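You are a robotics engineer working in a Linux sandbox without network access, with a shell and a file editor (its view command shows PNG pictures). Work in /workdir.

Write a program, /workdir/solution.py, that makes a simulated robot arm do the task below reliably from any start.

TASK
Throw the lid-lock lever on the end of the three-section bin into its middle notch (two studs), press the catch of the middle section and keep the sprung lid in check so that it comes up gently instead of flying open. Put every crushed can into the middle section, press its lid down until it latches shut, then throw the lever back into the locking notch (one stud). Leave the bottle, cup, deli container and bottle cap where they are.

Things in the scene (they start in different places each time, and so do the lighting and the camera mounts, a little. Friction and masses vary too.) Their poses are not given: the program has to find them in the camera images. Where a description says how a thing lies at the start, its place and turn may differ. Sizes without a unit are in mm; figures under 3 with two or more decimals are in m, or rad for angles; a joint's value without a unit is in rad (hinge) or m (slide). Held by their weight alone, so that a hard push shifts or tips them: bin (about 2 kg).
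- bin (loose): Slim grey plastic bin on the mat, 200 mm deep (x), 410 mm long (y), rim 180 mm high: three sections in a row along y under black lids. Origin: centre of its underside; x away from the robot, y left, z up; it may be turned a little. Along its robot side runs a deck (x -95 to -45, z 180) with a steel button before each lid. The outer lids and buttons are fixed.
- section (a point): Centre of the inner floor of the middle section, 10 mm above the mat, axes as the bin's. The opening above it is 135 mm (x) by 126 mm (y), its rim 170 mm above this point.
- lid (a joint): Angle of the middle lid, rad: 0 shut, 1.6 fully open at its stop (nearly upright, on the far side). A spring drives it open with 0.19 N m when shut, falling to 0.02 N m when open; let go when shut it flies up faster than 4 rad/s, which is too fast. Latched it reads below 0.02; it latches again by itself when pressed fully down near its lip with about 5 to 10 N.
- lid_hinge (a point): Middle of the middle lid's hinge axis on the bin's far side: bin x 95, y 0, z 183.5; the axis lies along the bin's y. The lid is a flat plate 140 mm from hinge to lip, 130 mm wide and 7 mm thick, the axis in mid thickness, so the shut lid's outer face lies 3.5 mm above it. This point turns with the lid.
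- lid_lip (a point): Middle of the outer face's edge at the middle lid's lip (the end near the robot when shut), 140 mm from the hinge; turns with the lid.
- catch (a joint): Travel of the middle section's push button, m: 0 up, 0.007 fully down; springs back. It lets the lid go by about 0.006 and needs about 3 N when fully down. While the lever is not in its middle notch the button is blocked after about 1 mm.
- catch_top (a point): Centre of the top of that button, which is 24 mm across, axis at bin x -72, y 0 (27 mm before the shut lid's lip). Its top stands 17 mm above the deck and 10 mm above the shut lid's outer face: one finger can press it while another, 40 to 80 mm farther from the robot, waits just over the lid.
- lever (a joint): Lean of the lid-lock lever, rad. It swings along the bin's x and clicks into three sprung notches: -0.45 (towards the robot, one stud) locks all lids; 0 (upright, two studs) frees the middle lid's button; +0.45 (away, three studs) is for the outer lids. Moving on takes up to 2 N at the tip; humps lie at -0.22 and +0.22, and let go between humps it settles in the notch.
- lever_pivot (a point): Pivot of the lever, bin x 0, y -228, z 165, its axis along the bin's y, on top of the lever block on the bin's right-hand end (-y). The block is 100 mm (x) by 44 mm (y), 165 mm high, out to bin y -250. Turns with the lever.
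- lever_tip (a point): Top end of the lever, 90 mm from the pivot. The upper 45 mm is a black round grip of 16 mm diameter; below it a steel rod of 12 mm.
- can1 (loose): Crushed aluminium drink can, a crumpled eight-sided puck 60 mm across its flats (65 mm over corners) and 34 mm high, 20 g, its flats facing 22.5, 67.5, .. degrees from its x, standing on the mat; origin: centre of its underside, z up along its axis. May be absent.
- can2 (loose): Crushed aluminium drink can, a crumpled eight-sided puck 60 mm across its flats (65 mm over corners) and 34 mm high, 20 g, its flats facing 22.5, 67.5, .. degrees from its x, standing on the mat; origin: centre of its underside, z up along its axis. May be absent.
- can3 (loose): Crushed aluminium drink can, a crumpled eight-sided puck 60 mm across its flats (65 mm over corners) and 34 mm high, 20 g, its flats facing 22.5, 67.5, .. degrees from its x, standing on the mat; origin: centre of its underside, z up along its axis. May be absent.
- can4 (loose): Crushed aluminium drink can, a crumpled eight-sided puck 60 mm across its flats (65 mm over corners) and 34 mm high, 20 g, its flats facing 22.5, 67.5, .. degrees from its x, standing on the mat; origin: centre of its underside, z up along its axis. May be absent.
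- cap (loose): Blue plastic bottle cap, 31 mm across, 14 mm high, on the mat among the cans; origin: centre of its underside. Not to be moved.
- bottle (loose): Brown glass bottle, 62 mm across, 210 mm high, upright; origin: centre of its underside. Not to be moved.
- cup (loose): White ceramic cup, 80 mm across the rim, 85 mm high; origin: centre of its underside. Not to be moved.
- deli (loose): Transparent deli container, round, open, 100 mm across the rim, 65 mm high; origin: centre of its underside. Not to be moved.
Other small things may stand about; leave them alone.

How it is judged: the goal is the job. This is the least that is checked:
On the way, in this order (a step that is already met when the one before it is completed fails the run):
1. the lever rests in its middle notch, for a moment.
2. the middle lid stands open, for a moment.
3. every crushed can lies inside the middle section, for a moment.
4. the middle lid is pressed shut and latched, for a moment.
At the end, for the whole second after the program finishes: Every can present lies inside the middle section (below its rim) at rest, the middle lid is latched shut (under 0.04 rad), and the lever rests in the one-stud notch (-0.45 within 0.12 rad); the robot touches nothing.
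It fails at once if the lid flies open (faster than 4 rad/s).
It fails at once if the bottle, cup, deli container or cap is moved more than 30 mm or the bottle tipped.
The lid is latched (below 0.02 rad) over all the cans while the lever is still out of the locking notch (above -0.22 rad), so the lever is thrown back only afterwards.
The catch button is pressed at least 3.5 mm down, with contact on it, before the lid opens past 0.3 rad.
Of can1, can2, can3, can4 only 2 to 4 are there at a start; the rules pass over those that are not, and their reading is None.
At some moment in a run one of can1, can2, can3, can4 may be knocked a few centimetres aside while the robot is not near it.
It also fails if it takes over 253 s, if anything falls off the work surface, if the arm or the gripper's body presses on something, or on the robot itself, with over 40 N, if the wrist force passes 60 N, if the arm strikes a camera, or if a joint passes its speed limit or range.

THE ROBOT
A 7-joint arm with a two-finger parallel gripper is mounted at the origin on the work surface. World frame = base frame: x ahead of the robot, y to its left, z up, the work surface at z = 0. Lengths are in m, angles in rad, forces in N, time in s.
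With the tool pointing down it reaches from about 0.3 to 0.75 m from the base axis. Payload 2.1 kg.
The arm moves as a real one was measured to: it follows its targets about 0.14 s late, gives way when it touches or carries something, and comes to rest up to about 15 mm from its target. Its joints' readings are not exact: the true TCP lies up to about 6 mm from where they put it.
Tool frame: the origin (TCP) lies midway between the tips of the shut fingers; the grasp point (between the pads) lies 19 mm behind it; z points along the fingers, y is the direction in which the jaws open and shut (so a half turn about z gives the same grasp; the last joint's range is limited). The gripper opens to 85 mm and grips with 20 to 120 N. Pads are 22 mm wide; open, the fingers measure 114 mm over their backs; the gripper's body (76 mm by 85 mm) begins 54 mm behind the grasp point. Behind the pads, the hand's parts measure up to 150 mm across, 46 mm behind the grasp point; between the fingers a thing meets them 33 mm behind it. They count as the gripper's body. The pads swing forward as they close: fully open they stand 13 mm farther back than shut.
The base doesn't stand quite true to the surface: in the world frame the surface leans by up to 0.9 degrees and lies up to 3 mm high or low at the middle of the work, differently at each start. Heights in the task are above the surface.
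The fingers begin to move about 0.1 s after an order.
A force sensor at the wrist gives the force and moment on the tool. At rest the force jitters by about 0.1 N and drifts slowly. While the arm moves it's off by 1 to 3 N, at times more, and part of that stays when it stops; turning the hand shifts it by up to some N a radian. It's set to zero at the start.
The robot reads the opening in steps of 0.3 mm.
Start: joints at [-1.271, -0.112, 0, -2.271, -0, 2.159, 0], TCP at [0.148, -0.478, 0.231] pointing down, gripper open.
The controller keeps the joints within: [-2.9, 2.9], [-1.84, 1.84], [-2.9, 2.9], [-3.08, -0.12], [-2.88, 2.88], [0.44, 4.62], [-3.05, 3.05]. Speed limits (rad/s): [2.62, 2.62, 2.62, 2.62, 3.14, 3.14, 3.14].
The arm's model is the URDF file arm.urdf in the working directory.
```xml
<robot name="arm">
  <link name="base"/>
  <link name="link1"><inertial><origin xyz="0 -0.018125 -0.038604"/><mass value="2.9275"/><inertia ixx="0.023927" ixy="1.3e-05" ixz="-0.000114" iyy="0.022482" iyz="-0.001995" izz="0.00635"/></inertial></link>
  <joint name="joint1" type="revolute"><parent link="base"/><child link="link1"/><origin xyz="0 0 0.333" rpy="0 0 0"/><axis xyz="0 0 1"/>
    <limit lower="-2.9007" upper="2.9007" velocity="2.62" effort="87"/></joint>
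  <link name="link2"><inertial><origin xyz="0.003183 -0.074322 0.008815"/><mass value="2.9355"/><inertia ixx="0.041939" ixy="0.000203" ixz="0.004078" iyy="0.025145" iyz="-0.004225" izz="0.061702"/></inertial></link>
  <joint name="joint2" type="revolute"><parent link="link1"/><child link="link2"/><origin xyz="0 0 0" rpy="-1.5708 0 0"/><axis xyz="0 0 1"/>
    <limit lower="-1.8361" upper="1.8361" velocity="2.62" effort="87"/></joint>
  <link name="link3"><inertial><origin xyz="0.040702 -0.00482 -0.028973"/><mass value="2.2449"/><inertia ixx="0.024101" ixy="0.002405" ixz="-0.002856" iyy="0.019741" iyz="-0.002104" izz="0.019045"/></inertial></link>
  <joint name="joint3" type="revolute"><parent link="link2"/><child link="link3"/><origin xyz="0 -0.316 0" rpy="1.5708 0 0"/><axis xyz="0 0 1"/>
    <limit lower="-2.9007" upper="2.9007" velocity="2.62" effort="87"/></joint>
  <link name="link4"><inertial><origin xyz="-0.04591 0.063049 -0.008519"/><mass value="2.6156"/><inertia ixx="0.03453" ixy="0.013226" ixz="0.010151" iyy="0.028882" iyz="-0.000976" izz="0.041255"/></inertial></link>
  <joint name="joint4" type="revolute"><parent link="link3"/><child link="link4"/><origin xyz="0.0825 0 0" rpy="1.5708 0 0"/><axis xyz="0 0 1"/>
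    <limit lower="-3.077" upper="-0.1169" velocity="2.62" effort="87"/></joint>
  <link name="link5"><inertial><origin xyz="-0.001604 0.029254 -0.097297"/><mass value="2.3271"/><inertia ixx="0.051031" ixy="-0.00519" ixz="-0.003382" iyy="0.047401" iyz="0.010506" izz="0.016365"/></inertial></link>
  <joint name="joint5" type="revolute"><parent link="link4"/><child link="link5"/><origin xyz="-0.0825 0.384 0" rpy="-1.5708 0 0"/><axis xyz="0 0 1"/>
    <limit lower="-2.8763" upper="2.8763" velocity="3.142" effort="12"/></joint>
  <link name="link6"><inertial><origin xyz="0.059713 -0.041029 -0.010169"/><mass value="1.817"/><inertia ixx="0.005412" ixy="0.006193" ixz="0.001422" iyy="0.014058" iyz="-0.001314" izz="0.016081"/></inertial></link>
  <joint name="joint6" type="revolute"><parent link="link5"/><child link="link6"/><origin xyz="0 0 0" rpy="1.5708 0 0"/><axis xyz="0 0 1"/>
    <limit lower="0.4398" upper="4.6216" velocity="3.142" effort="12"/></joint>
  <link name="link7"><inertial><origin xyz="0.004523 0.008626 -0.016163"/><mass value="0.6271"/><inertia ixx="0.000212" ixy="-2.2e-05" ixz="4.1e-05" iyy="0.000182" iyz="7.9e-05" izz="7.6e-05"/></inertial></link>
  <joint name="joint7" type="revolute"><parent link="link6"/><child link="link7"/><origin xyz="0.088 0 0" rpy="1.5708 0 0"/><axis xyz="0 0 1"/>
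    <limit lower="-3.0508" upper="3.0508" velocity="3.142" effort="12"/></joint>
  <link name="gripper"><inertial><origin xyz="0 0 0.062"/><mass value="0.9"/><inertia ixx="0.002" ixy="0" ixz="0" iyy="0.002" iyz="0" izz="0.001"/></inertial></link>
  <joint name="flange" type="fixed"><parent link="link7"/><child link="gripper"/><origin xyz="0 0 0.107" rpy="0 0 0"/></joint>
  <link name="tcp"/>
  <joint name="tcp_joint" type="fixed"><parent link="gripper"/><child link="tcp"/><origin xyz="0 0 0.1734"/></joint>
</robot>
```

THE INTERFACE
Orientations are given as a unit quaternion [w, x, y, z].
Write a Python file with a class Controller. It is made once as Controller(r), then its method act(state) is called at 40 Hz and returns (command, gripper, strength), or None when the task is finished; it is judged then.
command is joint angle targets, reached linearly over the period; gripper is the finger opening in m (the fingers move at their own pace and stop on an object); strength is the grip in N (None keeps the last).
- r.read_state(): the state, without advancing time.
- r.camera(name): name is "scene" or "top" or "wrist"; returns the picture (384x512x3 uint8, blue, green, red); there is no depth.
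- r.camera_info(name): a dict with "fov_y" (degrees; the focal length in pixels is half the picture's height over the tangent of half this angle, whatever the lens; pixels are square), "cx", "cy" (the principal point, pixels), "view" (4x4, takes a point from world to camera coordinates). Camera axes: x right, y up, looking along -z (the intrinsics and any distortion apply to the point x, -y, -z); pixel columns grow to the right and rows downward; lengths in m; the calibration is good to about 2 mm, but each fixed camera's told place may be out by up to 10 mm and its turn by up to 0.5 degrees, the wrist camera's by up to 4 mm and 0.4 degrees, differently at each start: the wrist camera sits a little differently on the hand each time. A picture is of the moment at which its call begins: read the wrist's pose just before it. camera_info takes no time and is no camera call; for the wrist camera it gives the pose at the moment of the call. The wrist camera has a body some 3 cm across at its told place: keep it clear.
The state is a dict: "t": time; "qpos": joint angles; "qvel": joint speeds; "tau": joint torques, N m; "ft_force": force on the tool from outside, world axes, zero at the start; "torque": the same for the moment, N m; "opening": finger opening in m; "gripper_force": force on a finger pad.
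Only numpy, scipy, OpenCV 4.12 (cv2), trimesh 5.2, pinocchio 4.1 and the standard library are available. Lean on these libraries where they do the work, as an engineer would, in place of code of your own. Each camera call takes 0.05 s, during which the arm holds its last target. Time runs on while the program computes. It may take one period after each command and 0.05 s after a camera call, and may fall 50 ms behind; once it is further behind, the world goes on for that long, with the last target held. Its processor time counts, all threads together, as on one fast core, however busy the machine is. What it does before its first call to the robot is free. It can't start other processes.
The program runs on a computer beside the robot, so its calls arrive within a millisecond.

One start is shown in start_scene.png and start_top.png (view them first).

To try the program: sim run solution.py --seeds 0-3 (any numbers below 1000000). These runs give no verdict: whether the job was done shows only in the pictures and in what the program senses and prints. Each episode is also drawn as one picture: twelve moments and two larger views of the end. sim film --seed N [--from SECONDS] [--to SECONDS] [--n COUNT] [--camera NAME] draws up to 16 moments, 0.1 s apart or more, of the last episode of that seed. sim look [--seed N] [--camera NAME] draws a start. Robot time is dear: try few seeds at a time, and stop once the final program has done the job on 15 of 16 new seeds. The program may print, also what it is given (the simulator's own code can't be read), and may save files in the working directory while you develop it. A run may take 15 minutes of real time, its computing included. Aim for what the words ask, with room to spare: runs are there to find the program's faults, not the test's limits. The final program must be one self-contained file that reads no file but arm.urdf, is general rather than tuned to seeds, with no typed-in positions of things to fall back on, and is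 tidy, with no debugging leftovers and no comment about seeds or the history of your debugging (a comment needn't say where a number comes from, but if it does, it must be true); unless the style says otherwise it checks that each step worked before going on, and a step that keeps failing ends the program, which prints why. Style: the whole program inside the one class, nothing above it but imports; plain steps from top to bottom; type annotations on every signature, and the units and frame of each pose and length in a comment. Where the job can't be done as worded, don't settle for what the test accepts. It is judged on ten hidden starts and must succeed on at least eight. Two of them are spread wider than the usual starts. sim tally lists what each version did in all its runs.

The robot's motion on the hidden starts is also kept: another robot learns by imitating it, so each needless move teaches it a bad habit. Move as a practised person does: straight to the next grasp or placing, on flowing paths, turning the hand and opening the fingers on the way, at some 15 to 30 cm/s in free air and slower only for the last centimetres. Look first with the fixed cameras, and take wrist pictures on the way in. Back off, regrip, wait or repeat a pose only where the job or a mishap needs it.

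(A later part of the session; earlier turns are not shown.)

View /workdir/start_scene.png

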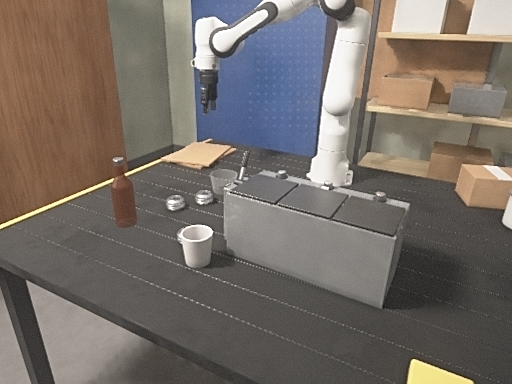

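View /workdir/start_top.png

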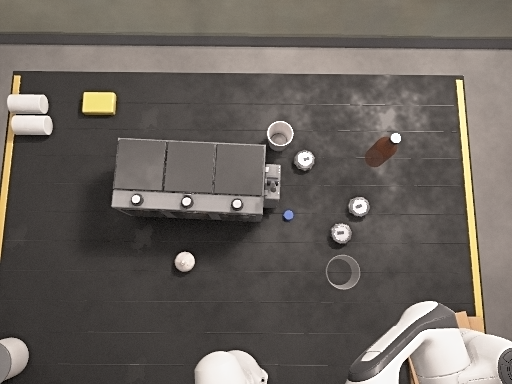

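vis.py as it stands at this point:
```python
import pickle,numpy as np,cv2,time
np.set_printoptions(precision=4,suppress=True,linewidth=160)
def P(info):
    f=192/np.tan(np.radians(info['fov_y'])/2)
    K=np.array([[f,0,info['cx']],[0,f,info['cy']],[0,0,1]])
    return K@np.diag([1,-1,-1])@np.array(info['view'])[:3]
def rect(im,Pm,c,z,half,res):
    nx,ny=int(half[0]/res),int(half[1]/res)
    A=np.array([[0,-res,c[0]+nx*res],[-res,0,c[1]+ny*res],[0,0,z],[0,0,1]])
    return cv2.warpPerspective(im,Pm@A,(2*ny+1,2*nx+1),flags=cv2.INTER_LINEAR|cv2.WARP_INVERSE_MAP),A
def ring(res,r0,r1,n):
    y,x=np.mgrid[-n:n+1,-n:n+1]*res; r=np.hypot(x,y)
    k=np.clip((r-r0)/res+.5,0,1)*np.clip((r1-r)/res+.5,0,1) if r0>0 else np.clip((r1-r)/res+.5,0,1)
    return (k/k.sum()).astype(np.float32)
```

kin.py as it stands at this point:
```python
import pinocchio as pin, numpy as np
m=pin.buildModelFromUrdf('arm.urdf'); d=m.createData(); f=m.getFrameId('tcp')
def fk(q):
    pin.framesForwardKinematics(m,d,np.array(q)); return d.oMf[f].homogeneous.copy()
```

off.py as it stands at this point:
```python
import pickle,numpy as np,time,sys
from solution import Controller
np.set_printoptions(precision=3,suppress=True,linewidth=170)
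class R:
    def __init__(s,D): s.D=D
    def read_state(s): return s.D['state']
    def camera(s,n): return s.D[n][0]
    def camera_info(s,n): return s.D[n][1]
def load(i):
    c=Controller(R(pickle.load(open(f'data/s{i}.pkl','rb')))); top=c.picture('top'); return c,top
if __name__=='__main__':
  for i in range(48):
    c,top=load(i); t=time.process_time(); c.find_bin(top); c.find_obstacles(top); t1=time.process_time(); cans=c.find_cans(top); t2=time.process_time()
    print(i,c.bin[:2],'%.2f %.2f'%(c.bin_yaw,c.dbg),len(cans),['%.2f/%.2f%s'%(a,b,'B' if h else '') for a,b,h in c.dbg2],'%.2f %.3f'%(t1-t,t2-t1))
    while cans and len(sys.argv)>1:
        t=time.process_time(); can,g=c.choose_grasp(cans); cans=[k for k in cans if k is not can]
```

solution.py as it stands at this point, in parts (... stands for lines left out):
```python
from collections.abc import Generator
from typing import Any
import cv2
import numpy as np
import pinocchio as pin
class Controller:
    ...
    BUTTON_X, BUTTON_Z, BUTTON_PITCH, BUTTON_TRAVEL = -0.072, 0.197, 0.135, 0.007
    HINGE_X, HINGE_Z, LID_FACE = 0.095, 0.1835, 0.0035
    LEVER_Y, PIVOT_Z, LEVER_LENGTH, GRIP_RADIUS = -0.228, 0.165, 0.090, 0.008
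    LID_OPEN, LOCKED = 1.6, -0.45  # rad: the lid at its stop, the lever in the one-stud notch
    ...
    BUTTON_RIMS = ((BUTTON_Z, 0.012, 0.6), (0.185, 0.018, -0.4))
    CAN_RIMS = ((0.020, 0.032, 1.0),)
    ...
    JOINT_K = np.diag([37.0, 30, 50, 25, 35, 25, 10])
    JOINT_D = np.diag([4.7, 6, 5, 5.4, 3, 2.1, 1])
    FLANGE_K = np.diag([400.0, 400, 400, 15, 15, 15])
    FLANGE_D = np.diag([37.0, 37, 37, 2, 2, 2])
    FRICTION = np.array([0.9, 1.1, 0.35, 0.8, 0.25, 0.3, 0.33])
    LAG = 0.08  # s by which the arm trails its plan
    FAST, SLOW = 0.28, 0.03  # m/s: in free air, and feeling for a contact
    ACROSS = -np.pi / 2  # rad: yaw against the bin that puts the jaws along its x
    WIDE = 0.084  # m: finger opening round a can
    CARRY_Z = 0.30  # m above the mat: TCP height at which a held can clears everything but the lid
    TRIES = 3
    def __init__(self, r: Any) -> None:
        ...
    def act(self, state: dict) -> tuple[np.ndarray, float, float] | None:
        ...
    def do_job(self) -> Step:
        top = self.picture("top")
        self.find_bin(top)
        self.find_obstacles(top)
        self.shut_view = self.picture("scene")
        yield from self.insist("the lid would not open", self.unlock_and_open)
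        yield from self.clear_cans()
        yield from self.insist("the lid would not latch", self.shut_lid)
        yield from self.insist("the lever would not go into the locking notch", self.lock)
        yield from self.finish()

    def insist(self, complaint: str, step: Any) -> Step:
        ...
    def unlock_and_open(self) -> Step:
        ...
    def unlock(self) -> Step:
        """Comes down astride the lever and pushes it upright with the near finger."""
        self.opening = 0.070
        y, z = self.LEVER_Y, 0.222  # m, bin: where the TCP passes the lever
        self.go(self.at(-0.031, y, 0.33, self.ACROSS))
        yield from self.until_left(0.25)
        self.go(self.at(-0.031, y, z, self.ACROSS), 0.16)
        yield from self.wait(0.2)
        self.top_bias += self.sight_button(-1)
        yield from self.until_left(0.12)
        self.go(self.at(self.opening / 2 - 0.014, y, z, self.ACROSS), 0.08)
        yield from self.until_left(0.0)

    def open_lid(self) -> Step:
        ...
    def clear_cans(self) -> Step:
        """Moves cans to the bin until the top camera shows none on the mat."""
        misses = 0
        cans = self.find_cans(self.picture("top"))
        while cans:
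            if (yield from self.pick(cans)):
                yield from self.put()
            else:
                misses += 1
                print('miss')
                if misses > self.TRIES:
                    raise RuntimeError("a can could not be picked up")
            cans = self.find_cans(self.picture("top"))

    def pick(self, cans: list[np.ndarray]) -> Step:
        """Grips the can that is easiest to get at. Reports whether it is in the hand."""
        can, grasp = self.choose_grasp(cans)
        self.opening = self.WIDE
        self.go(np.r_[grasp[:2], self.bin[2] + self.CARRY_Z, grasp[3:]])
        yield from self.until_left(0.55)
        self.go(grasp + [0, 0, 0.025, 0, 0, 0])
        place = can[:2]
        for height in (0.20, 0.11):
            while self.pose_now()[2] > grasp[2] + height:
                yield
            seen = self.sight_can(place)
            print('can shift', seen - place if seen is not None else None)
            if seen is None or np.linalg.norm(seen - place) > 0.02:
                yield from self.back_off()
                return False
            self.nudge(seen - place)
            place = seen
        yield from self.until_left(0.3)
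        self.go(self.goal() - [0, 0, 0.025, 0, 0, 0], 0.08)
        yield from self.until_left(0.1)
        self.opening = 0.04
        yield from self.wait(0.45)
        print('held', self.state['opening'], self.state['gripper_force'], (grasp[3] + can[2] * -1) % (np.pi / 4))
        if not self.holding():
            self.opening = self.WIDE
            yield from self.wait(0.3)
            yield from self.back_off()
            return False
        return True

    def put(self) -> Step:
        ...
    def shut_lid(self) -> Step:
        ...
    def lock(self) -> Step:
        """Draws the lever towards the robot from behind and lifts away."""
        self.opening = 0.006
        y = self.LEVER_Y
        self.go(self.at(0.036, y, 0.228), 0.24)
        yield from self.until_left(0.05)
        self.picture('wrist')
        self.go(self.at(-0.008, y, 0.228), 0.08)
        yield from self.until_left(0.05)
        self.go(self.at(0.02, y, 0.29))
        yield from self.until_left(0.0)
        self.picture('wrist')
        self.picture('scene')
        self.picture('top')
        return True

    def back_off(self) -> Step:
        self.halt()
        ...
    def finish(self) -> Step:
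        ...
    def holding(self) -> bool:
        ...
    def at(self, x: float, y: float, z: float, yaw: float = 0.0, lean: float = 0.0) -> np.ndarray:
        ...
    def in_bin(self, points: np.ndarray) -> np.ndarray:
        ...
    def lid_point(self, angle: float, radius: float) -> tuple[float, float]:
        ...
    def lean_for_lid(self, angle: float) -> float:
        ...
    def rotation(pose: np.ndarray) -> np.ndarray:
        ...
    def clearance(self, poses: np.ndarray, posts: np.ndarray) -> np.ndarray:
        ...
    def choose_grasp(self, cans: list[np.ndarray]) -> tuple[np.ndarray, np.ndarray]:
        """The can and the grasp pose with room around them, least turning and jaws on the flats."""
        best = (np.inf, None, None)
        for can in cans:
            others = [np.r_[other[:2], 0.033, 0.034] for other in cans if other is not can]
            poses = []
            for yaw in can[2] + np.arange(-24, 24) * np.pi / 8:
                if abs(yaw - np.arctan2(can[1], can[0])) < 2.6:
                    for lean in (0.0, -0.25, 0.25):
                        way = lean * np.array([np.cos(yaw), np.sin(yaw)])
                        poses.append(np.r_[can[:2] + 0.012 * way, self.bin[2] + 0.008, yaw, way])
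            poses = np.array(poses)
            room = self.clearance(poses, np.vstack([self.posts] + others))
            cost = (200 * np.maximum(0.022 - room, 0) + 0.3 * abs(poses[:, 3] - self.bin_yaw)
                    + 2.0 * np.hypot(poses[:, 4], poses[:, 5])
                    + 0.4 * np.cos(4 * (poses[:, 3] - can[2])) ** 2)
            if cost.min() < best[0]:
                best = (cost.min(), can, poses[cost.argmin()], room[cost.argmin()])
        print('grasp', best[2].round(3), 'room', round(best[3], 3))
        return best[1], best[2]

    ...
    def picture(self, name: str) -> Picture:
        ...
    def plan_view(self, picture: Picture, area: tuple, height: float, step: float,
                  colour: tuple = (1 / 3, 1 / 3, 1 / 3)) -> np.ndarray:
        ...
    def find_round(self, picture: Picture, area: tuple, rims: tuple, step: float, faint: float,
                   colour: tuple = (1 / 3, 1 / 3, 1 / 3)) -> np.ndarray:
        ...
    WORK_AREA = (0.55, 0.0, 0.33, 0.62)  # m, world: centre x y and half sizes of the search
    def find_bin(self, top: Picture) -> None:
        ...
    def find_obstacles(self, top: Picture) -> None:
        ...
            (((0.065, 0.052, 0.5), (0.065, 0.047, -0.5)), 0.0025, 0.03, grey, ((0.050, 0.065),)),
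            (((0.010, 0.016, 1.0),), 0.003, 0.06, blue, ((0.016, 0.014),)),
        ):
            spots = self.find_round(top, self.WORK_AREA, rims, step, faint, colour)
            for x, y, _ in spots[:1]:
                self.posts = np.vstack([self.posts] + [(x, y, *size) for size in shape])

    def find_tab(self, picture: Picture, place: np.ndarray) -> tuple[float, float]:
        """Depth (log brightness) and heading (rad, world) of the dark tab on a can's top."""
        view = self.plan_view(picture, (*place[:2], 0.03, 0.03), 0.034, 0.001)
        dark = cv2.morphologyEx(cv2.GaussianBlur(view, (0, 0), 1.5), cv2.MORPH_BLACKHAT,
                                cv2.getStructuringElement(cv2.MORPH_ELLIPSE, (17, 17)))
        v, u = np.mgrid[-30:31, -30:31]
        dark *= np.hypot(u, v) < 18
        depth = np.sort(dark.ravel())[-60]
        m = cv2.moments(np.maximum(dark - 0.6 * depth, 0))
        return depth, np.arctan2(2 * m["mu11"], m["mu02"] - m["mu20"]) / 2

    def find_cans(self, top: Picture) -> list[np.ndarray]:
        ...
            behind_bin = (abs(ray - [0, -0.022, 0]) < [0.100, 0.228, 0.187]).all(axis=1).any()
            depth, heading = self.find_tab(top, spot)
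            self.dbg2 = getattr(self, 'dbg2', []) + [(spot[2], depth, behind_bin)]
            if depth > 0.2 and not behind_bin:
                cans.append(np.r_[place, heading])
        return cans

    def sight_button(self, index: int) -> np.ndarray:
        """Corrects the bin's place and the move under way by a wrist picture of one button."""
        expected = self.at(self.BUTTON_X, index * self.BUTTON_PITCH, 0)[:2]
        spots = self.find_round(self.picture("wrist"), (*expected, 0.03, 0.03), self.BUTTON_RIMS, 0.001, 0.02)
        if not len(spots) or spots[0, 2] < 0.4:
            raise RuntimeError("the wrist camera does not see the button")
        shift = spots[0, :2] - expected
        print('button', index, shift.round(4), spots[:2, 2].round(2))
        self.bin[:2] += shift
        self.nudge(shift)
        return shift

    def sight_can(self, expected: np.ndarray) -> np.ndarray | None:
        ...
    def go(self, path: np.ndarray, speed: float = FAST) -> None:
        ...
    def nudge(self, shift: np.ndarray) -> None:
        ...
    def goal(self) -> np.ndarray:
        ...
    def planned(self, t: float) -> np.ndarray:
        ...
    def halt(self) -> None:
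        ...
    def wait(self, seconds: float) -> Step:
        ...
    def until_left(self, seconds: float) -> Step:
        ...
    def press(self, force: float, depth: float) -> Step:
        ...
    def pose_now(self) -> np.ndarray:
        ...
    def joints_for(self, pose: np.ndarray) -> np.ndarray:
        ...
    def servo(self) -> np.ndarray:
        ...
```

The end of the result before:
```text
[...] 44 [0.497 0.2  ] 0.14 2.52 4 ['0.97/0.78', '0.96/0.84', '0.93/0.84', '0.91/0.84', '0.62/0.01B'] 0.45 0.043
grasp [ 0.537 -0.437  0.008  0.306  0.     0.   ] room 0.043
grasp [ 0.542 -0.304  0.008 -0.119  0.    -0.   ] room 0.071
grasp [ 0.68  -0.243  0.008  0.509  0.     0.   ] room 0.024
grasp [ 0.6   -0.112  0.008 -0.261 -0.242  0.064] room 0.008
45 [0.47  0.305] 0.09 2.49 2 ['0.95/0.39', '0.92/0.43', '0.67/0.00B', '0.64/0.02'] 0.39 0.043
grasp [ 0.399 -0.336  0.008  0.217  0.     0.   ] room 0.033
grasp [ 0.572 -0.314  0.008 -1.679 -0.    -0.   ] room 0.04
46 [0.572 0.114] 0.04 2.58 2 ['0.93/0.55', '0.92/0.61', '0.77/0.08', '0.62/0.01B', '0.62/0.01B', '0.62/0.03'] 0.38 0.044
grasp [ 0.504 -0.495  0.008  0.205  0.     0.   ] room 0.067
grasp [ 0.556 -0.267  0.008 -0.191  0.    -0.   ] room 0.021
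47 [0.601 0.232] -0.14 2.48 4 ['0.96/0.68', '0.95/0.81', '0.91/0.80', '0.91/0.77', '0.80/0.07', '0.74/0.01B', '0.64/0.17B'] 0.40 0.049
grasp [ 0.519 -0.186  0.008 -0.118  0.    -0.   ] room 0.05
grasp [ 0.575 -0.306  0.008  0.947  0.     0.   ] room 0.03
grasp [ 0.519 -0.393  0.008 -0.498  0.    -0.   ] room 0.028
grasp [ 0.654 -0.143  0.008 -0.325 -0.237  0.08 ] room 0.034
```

```bash
cd /workdir; cat > t4.py <<'E'
from off import *
import cv2
from vis import P,rect
items=[]
for i in range(48):
    c,top=load(i); c.find_bin(top)
    for s in c.find_round(top,c.WORK_AREA,c.CAN_RIMS,.003,.05):
        if s[2]<.55: break
        b=c.in_bin(np.r_[s[:2],0])
        if -.12<b[0]<.16 and -.27<b[1]<.25: continue
        d,_=c.find_tab(top,s)
        v=c.plan_view(top,(*s[:2],.04,.04),.025,.001); y,x=np.mgrid[-40:41,-40:41]; r=np.hypot(x,y)+1e-6
        gu,gv=cv2.Sobel(v,-1,1,0,scale=1/8),cv2.Sobel(v,-1,0,1,scale=1/8)
        tang=abs(gu*y-gv*x)/r
        tex=tang[(r>12)&(r<27)].mean()
        w=c.plan_view(top,(*s[:2],.04,.04),.025,.001,(-1,0,1))
        warm=w[r<25].mean()-np.median(w[r>36])
        D=c.r.D
        C,_=rect(D['top'][0],P(D['top'][1]),s[:2],.028,(.045,.045),.0008)
        S,_=rect(D['scene'][0],P(D['scene'][1]),s[:2],.02,(.045,.045),.0008)
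        cv2.putText(C,'%d %.2f %.2f'%(i,s[2],d),(0,10),0,.38,(0,255,0));cv2.putText(C,'%.3f %.2f'%(tex,warm),(0,108),0,.38,(0,255,0))
        items.append((d,tex,warm,C,s))
items.sort(key=lambda x:x[0])
I=[x[3] for x in items[:98]]
cv2.imwrite('m.png',np.vstack([np.hstack(I[k:k+14]) for k in range(0,98,14)]))
print(np.sort([x[1] for x in items if x[0]>.22])[:20],np.sort([x[2] for x in items if x[0]>.22])[-10:])
E
python3 t4.py
```

View /workdir/m.png

```text
[0.0112 0.0116 0.0116 0.0119 0.0121 0.0124 0.0124 0.0125 0.0126 0.0129 0.0129 0.013  0.013  0.0132 0.0132 0.0135 0.0135 0.0137 0.0139 0.014 ] [-0.0176 -0.0159 -0.0148 -0.0107 -0.0104 -0.0104 -0.0093 -0.0079 -0.007  -0.0056]
```

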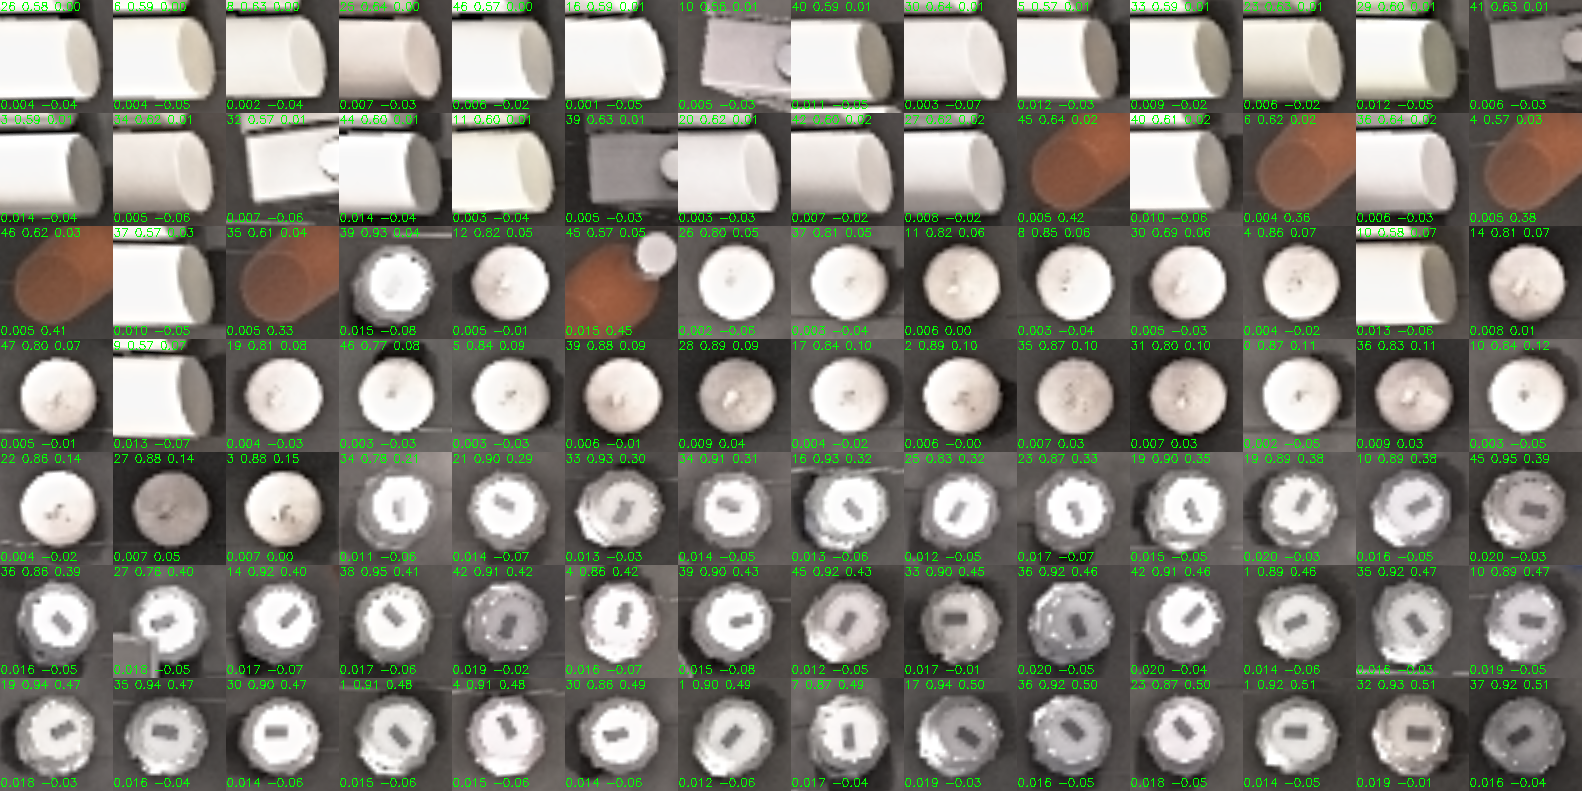

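```bash
cd /workdir; python3 - <<'E'
s=open('solution.py').read()
a=s.index('    def find_tab('); b=s.index('    def sight_button(')
s=s[:a]+'''    def can_heading(self, top: Picture, spot: np.ndarray) -> float | None:
        """Heading (rad, world) of the dark tab on a can's top; None if the spot is not a can."""
        view = self.plan_view(top, (*spot[:2], 0.03, 0.03), 0.034, 0.001)
        radius = np.hypot(*np.mgrid[-30:31, -30:31])  # mm
        dark = cv2.morphologyEx(cv2.GaussianBlur(view, (0, 0), 1.5), cv2.MORPH_BLACKHAT,
                                cv2.getStructuringElement(cv2.MORPH_ELLIPSE, (17, 17))) * (radius < 18)
        depth = np.sort(dark.ravel())[-60]
        # Glare can wash the tab out; the top then shines white inside the duller shoulder.
        shine = np.median(view[radius < 16])
        glare = shine > np.log(260) and shine - np.median(view[abs(radius - 26) < 3]) > 0.2
        self.dbg2 = getattr(self, 'dbg2', []) + [(spot[2], depth, shine - np.median(view[abs(radius - 26) < 3]), glare)]
        if depth < 0.22 and not glare:
            return None
        m = cv2.moments(np.maximum(dark - 0.6 * depth, 0))
        return np.arctan2(2 * m["mu11"], m["mu02"] - m["mu20"]) / 2

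    def hidden(self, camera: np.ndarray, place: np.ndarray) -> bool:
        """Whether the bin or the arm stands between a camera and a place on the mat (m, world x y)."""
        eye = -np.linalg.solve(camera[:, :3], camera[:, 3])
        ray = np.linspace([*place[:2], 0.034], eye, 150)
        pin.framesForwardKinematics(self.model, self.data, np.array(self.state["qpos"]))
        joints = np.array([joint.translation for joint in self.data.oMi] + [self.data.oMf[self.tcp].translation])
        arm = np.linspace(joints[:-1], joints[1:], 6).reshape(-1, 1, 3)
        local = self.in_bin(ray)
        return bool((abs(local) < [0.100, 0.205, 0.187]).all(axis=1).any()
                    or (abs(local - [0, self.LEVER_Y, 0]) < [0.055, 0.027, 0.17]).all(axis=1).any()
                    or np.linalg.norm(arm - ray, axis=2).min() < 0.09)

    def find_cans(self, top: Picture, known: list[np.ndarray]) -> list[np.ndarray]:
        """The cans on the mat: x, y (m, world), heading (rad). Known ones now out of sight are kept."""
        cans = []
        for spot in self.find_round(top, self.WORK_AREA, self.CAN_RIMS, 0.003, 0.05):
            place = spot[:2] + self.top_bias
            if spot[2] > 0.55 and not self.hidden(top[1], place):
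                heading = self.can_heading(top, spot)
                if heading is not None:
                    cans.append(np.r_[place, heading])
        return cans + [can for can in known if self.hidden(top[1], can)
                       and all(np.linalg.norm(can[:2] - seen[:2]) > 0.05 for seen in cans)]

'''+s[b:]
s=s.replace('for lean in (0.0, -0.25, 0.25):','for lean in (0.0, -0.2, 0.2, -0.42, 0.42):')
s=s.replace('''        self.shut_view = self.picture("scene")
''','''        self.cans = self.find_cans(top, [])
        self.shut_view = self.picture("scene")
''')
s=s.replace('''        cans = self.find_cans(self.picture("top"))
        while cans:
            if (yield from self.pick(cans)):''','''        self.picture('scene')
        self.cans = self.find_cans(self.picture("top"), self.cans)
        while self.cans:
            can, grasp = self.choose_grasp(self.cans)
            self.cans = [other for other in self.cans if other is not can]
            if (yield from self.pick(can, grasp)):''')
s=s.replace('''            cans = self.find_cans(self.picture("top"))

    def pick(self, cans: list[np.ndarray]) -> Step:''','''            self.cans = self.find_cans(self.picture("top"), self.cans)

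    def pick(self, can: np.ndarray, grasp: np.ndarray) -> Step:''')
s=s.replace('''        can, grasp = self.choose_grasp(cans)
''','')
s=s.replace("        self.top_bias += self.sight_button(-1)\n","        shift = self.sight_button(-1)\n        self.top_bias += shift\n        self.posts[:, :2] += shift\n")
open('solution.py','w').write(s)
s=open('off.py').read()
s=s.replace('find_cans(top)','find_cans(top,[])').replace("['%.2f/%.2f%s'%(a,b,'B' if h else '') for a,b,h in c.dbg2]","['%.2f/%.2f/%.2f%s'%(a,b,k,'G' if h else '') for a,b,k,h in c.dbg2]")
open('off.py','w').write(s)
E
python3 off.py; python3 off.py 1 | grep -E 'room 0.0[01]|room -|room 0.0$'
cat > dbg_tail.py <<'E'

import pickle, builtins
_Base = Controller
class _R:
    def __init__(s, r): s.r=r; s.pics=[]
    def read_state(s): return s.r.read_state()
    def camera_info(s,n): return s.r.camera_info(n)
    def camera(s,n):
        st=s.r.read_state(); i=s.r.camera_info(n); im=s.r.camera(n); s.pics.append((n,st,i,im,s.c.bin.copy(),s.c.bin_yaw)); return im
class Controller(_Base):
    def __init__(s, r):
        s.id=int(r.camera_info('top')['view'][0][3]*1e6); s.log=[]
        R=_R(r); R.c=s; super().__init__(R)
        global print
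        print=lambda *a: builtins.print('%.2f'%s.state['t'],*a)
    def act(s, st):
        try: out=super().act(st)
        except Exception:
            import traceback; builtins.print(traceback.format_exc()); out=None
        if out is None:
            pickle.dump((s.log,s.r.pics),open(f'data/r{s.id}.pkl','wb')); builtins.print('id',s.id)
        else: s.log.append((st,out,s.planned(st['t']-s.LAG),s.bin.copy(),s.bin_yaw))
        return out
E
cat > run.sh <<'E'
cd /workdir; cat ${2:-solution.py} dbg_tail.py > dev.py; sim run dev.py --seeds $1 | tee o.txt
awk '/^seed [0-9]+:/{s=$2; sub(":","",s)} /^ +id /{print s,$2}' o.txt | while read s h; do mv data/r$h.pkl data/run$s.pkl; done
E
bash run.sh 0
```

```text
0 [0.602 0.2  ] 0.06 2.50 4 ['0.95/0.60/0.39', '0.93/0.64/0.31', '0.93/0.62/0.52G', '0.92/0.64/0.37', '0.87/0.11/0.04'] 0.45 0.069
1 [0.433 0.314] 0.13 2.50 4 ['0.92/0.51/0.47', '0.91/0.48/0.37', '0.90/0.49/0.42', '0.89/0.46/0.38'] 0.44 0.055
2 [0.545 0.261] -0.02 2.33 2 ['0.94/0.63/0.23', '0.92/0.67/0.23', '0.89/0.10/0.11'] 0.45 0.054
3 [0.548 0.262] -0.07 2.47 3 ['0.96/0.53/0.32', '0.95/0.61/0.32', '0.91/0.69/0.31', '0.88/0.15/0.11', '0.59/0.01/0.10'] 0.43 0.058
4 [0.544 0.198] -0.13 2.45 4 ['0.94/0.61/0.33', '0.92/0.62/0.36', '0.91/0.48/0.34G', '0.86/0.42/0.31G', '0.86/0.07/0.02', '0.57/0.03/-0.06'] 0.44 0.060
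5 [0.584 0.189] -0.07 2.47 2 ['0.92/0.62/0.30', '0.85/0.68/0.49', '0.84/0.09/0.05', '0.57/0.01/0.00'] 0.44 0.055
6 [0.47 0.23] 0.11 2.66 4 ['0.93/0.61/0.27', '0.93/0.72/0.22', '0.93/0.54/0.20', '0.90/0.69/0.31', '0.62/0.02/-0.04', '0.59/0.00/0.01'] 0.44 0.061
7 [0.483 0.11 ] -0.14 2.63 2 ['0.94/0.62/0.25', '0.87/0.49/0.42G'] 0.46 0.052
8 [0.545 0.152] -0.05 2.63 3 ['0.95/0.80/0.27G', '0.95/0.84/0.24', '0.92/0.76/0.32', '0.85/0.06/0.03', '0.63/0.00/0.03'] 0.45 0.058
9 [0.464 0.257] 0.11 2.49 3 ['0.94/0.68/0.24', '0.93/0.70/0.34', '0.87/0.72/0.46', '0.57/0.07/0.00'] 0.45 0.057
10 [0.563 0.292] -0.11 2.41 4 ['0.92/0.55/0.43', '0.89/0.38/0.46', '0.89/0.47/0.36', '0.86/0.59/0.56', '0.84/0.12/0.04', '0.58/0.07/0.04'] 0.44 0.059
11 [0.511 0.097] -0.07 2.73 2 ['0.91/0.63/0.19', '0.86/0.65/0.13', '0.82/0.06/0.06', '0.60/0.01/0.03'] 0.45 0.055
12 [0.53  0.316] -0.10 2.45 2 ['0.94/0.72/0.25', '0.91/0.55/0.36G', '0.82/0.05/0.03'] 0.43 0.052
13 [0.492 0.291] 0.03 2.26 2 ['0.95/0.61/0.37', '0.92/0.69/0.34'] 0.44 0.052
14 [0.535 0.129] 0.15 2.62 2 ['0.92/0.40/0.51G', '0.90/0.70/0.52G', '0.81/0.07/0.14'] 0.44 0.055
15 [0.493 0.201] -0.14 2.55 2 ['0.89/0.53/0.53G', '0.86/0.58/0.55G'] 0.45 0.051
16 [0.423 0.255] 0.15 2.57 2 ['0.93/0.32/0.30G', '0.92/0.53/0.33G', '0.59/0.01/0.00'] 0.45 0.054
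17 [0.526 0.229] -0.04 2.56 3 ['0.94/0.50/0.20', '0.93/0.56/0.24', '0.91/0.73/0.44', '0.84/0.10/0.08'] 0.44 0.055
18 [0.495 0.257] 0.06 2.39 2 ['0.94/0.58/0.41', '0.93/0.63/0.30'] 0.45 0.053
19 [0.539 0.23 ] -0.12 2.53 3 ['0.94/0.47/0.38', '0.90/0.35/0.41G', '0.89/0.38/0.47G', '0.81/0.08/0.02'] 0.46 0.058
20 [0.455 0.214] 0.04 2.69 4 ['0.96/0.58/0.17', '0.95/0.56/0.40', '0.93/0.57/0.24', '0.93/0.64/0.30', '0.62/0.01/0.03'] 0.45 0.058
21 [0.515 0.24 ] -0.15 2.56 2 ['0.92/0.57/0.34', '0.90/0.29/0.48G'] 0.45 0.052
22 [0.609 0.131] 0.12 2.50 3 ['0.96/0.62/0.21', '0.93/0.63/0.30', '0.92/0.71/0.26', '0.86/0.14/0.06'] 0.45 0.056
23 [0.497 0.351] -0.12 2.40 3 ['0.94/0.62/0.63G', '0.87/0.33/0.55G', '0.87/0.50/0.49', '0.63/0.01/0.13'] 0.45 0.056
24 [0.49  0.143] -0.08 2.62 4 ['0.96/0.75/0.28', '0.93/0.80/0.41', '0.92/0.67/0.26', '0.89/0.82/0.36'] 0.43 0.053
25 [0.472 0.337] 0.03 2.32 3 ['0.90/0.63/0.42', '0.84/0.63/0.43', '0.83/0.32/0.52G', '0.64/0.00/0.11'] 0.44 0.054
26 [0.572 0.219] 0.06 2.55 2 ['0.93/0.59/0.33', '0.92/0.56/0.30', '0.80/0.05/-0.01', '0.58/0.00/0.00'] 0.43 0.053
27 [0.549 0.129] -0.05 2.61 4 ['0.94/0.73/0.30', '0.93/0.84/0.44', '0.91/0.76/0.40', '0.88/0.14/0.03', '0.76/0.40/0.48G', '0.62/0.02/0.18'] 0.44 0.060
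28 [0.547 0.226] -0.13 2.51 3 ['0.96/0.58/0.40G', '0.94/0.69/0.43G', '0.94/0.74/0.31', '0.89/0.09/0.11'] 0.45 0.053
29 [0.498 0.257] -0.09 2.40 3 ['0.97/0.62/0.28', '0.95/0.60/0.29', '0.93/0.64/0.31', '0.60/0.01/0.09'] 0.44 0.054
30 [0.552 0.211] 0.03 2.55 3 ['0.90/0.47/0.42G', '0.90/0.54/0.39G', '0.86/0.49/0.47G', '0.69/0.06/0.05', '0.64/0.01/0.04'] 0.44 0.059
31 [0.552 0.145] -0.01 2.65 2 ['0.92/0.73/0.37', '0.91/0.68/0.27', '0.80/0.10/0.07'] 0.43 0.054
32 [0.508 0.37 ] 0.13 2.21 3 ['0.95/0.55/0.16', '0.93/0.51/0.32', '0.92/0.64/0.18'] 0.45 0.055
33 [0.506 0.152] -0.08 2.66 2 ['0.93/0.30/0.33', '0.90/0.45/0.29', '0.59/0.01/0.00'] 0.46 0.054
34 [0.503 0.275] 0.15 2.52 4 ['0.91/0.31/0.50G', '0.89/0.57/0.43', '0.87/0.63/0.48', '0.78/0.21/0.51G', '0.62/0.01/0.05'] 0.45 0.058
35 [0.562 0.146] -0.10 2.57 3 ['0.94/0.47/0.36', '0.93/0.53/0.20', '0.92/0.47/0.31', '0.87/0.10/0.06', '0.61/0.04/-0.06'] 0.45 0.058
36 [0.545 0.148] -0.03 2.60 3 ['0.92/0.46/0.08', '0.92/0.50/0.31', '0.86/0.39/0.49G', '0.83/0.11/0.18', '0.64/0.02/0.14'] 0.45 0.060
37 [0.537 0.178] 0.07 2.47 4 ['0.94/0.72/0.41', '0.94/0.62/0.32', '0.92/0.51/0.20', '0.89/0.68/0.52', '0.81/0.05/0.05', '0.57/0.03/0.00'] 0.46 0.061
38 [0.455 0.215] 0.04 2.57 3 ['0.95/0.41/0.47G', '0.88/0.63/0.52G', '0.83/0.81/0.51G'] 0.46 0.054
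39 [0.512 0.332] 0.03 2.47 2 ['0.93/0.04/0.42G', '0.90/0.43/0.45G', '0.88/0.09/0.09'] 0.48 0.055
40 [0.465 0.265] 0.09 2.33 4 ['0.92/0.53/0.39', '0.91/0.59/0.50G', '0.91/0.55/0.52', '0.91/0.62/0.35', '0.61/0.02/0.00', '0.59/0.01/0.00'] 0.49 0.060
41 [0.51  0.363] 0.10 2.38 2 ['0.92/0.59/0.43', '0.90/0.52/0.56G'] 0.45 0.050
42 [0.482 0.278] 0.14 2.53 2 ['0.91/0.42/0.22', '0.91/0.46/0.60G', '0.60/0.02/0.09'] 0.46 0.056
43 [0.439 0.29 ] 0.10 2.37 3 ['0.95/0.54/0.27', '0.93/0.63/0.51', '0.93/0.60/0.51G'] 0.52 0.057
44 [0.497 0.2  ] 0.14 2.52 4 ['0.97/0.78/0.24', '0.96/0.84/0.21', '0.93/0.84/0.23', '0.91/0.84/0.27', '0.60/0.01/0.02'] 0.44 0.055
45 [0.47  0.305] 0.09 2.49 2 ['0.95/0.39/0.19', '0.92/0.43/0.30', '0.64/0.02/-0.01', '0.57/0.05/-0.00'] 0.44 0.055
46 [0.572 0.114] 0.04 2.58 2 ['0.93/0.55/0.35', '0.92/0.61/0.61G', '0.77/0.08/0.02', '0.62/0.03/-0.04', '0.57/0.00/0.06'] 0.45 0.058
47 [0.601 0.232] -0.14 2.48 4 ['0.96/0.68/0.21', '0.95/0.81/0.31', '0.91/0.80/0.41', '0.91/0.77/0.31', '0.80/0.07/0.09'] 0.46 0.059
grasp [ 0.62  -0.138  0.008  0.778  0.299  0.295] room 0.019
grasp [ 0.643 -0.12   0.008 -0.398 -0.184  0.077] room 0.008
seed 0: ran (47.92 s, 0.84 s of it while the program computed)
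  peaks (forces smoothed over 0.04 s; joint_speed as a share of its limit): {'wrist_N': 13.48, 'joint_speed': 0.41}
  printed:
    3.07 button -1 [-0.0046 -0.0012] [0.93 0.27]
    5.57 button 0 [-0.0033 -0.0001] [0.77 0.31]
    6.67 dz 0.006324522935958421
    8.57 grasp [ 0.555 -0.274  0.014 -0.226  0.    -0.   ] room 0.024
    10.87 [[0.564, -0.272, 0.898]]
    10.87 can shift [0.00875211 0.00224838]
    11.19 [[0.563, -0.271, 0.872]]
    11.19 can shift [-0.00041009  0.00061305]
    12.09 held 0.0594 29.713284394238144 0.39269908169872414
    16.39 grasp [ 0.455 -0.083  0.014  0.353  0.     0.   ] room 0.04
    18.09 [[0.459, -0.08, 0.851], [0.423, -0.138, 0.238]]
    18.09 can shift [0.00423016 0.00318724]
    18.42 [[0.458, -0.08, 0.871], [0.423, -0.138, 0.235], [0.518, -0.047, 0.205]]
    18.42 can shift [-0.00089079  0.00017751]
    19.32 held 0.0594 28.605567812919617 0.39269908169872414
    23.07 grasp [ 0.39  -0.434  0.014 -0.303  0.    -0.   ] room 0.03
    25.99 [[0.398, -0.438, 0.873], [0.378, -0.39, 0.214]]
    25.99 can shift [ 0.00833009 -0.00366702]
    26.32 [[0.398, -0.437, 0.852], [0.377, -0.39, 0.227], [0.353, -0.488, 0.205]]
    26.32 can shift [-0.00051343  0.00085391]
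    27.22 held 0.0594 29.684909284114838 0.39269908169872414
    32.22 grasp [ 0.631 -0.208  0.014 -0.281  0.    -0.   ] room 0.021
    34.22 [[0.639, -0.205, 0.855], [0.585, -0.162, 0.289], [0.605, -0.171, 0.276]]
    34.22 can shift [0.00841858 0.0029768 ]
    34.54 [[0.638, -0.204, 0.826], [0.584, -0.161, 0.321], [0.605, -0.172, 0.303]]
    34.54 can shift [-0.00136806  0.00113701]
    35.47 held 0.05995 28.573447713852335 0.39269908169872414
    43.23 lid z 0.17874411596774126
    id -39963
seed 0 drawn, picture: /workdir/pics/film_50_0.png
1 run
```

View /workdir/pics/film_50_0.png

```bash
cd /workdir; cat > tr.py <<'E'
import sys
from vis import *; from kin import *
log,pics=pickle.load(open(f'data/run{sys.argv[1]}.pkl','rb'))
a,b,k=float(sys.argv[2]),float(sys.argv[3]),int(sys.argv[4])
for st,out,pl,bn,by in [l for l in log if a<=l[0]['t']<=b][::k]:
    T=fk(st['qpos']); R=pin.rpy.rpyToMatrix(0,0,by); J=pin.computeFrameJacobian(m,d,st['qpos'],f,pin.LOCAL_WORLD_ALIGNED)
    print('%.2f'%st['t'],((T[:3,3]-[*bn[:2],0])@R*1e3).round(1),'err',((T[:3,3]-pl[:3])@R*1e3).round(1),'lean',((T[:3,2]@R)[:2]*1e3).round(0),'v %.3f'%np.linalg.norm(J[:3]@st['qvel']),'F',(st['ft_force']@R).round(1),round(st['opening']*1e3,1))
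E
python3 tr.py 0 0 13.5 3; python3 tr.py 0 39 48 3; python3 -c "
from vis import *
log,pics=pickle.load(open('data/run0.pkl','rb'))
im=[p[3] for p in pics]
for p,i in zip(pics,im): cv2.putText(i,'%.2f'%p[1]['t'],(5,20),0,.6,(0,255,0))
im=im[2:9]+im[-8:]+[im[0]*0]
cv2.imwrite('m.png',np.vstack([np.hstack(im[i:i+4]) for i in (0,4,8,12)]))"
```

View /workdir/m.png

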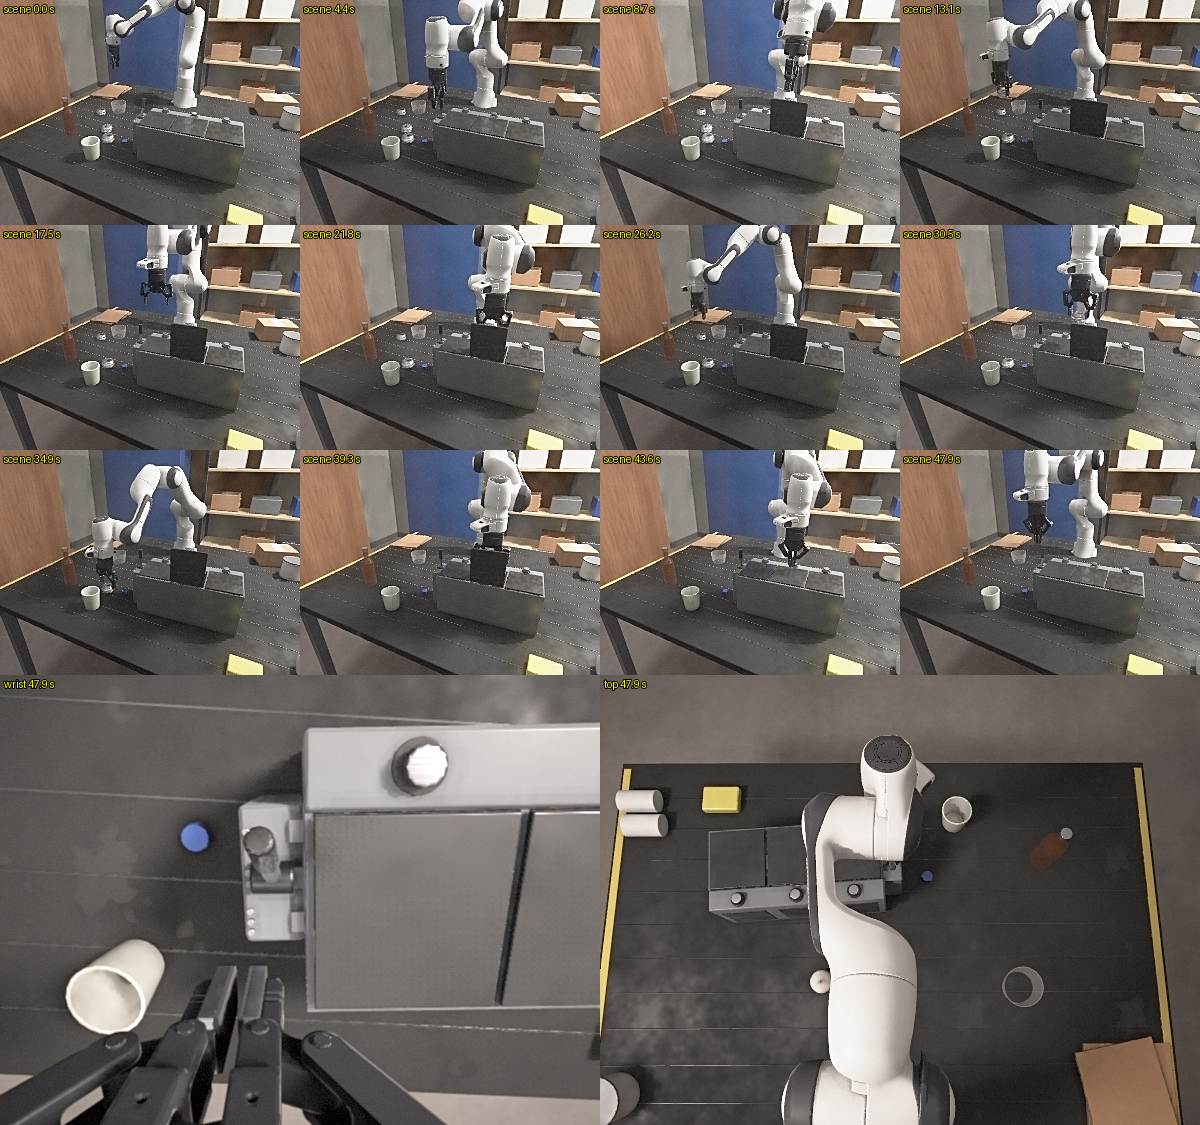

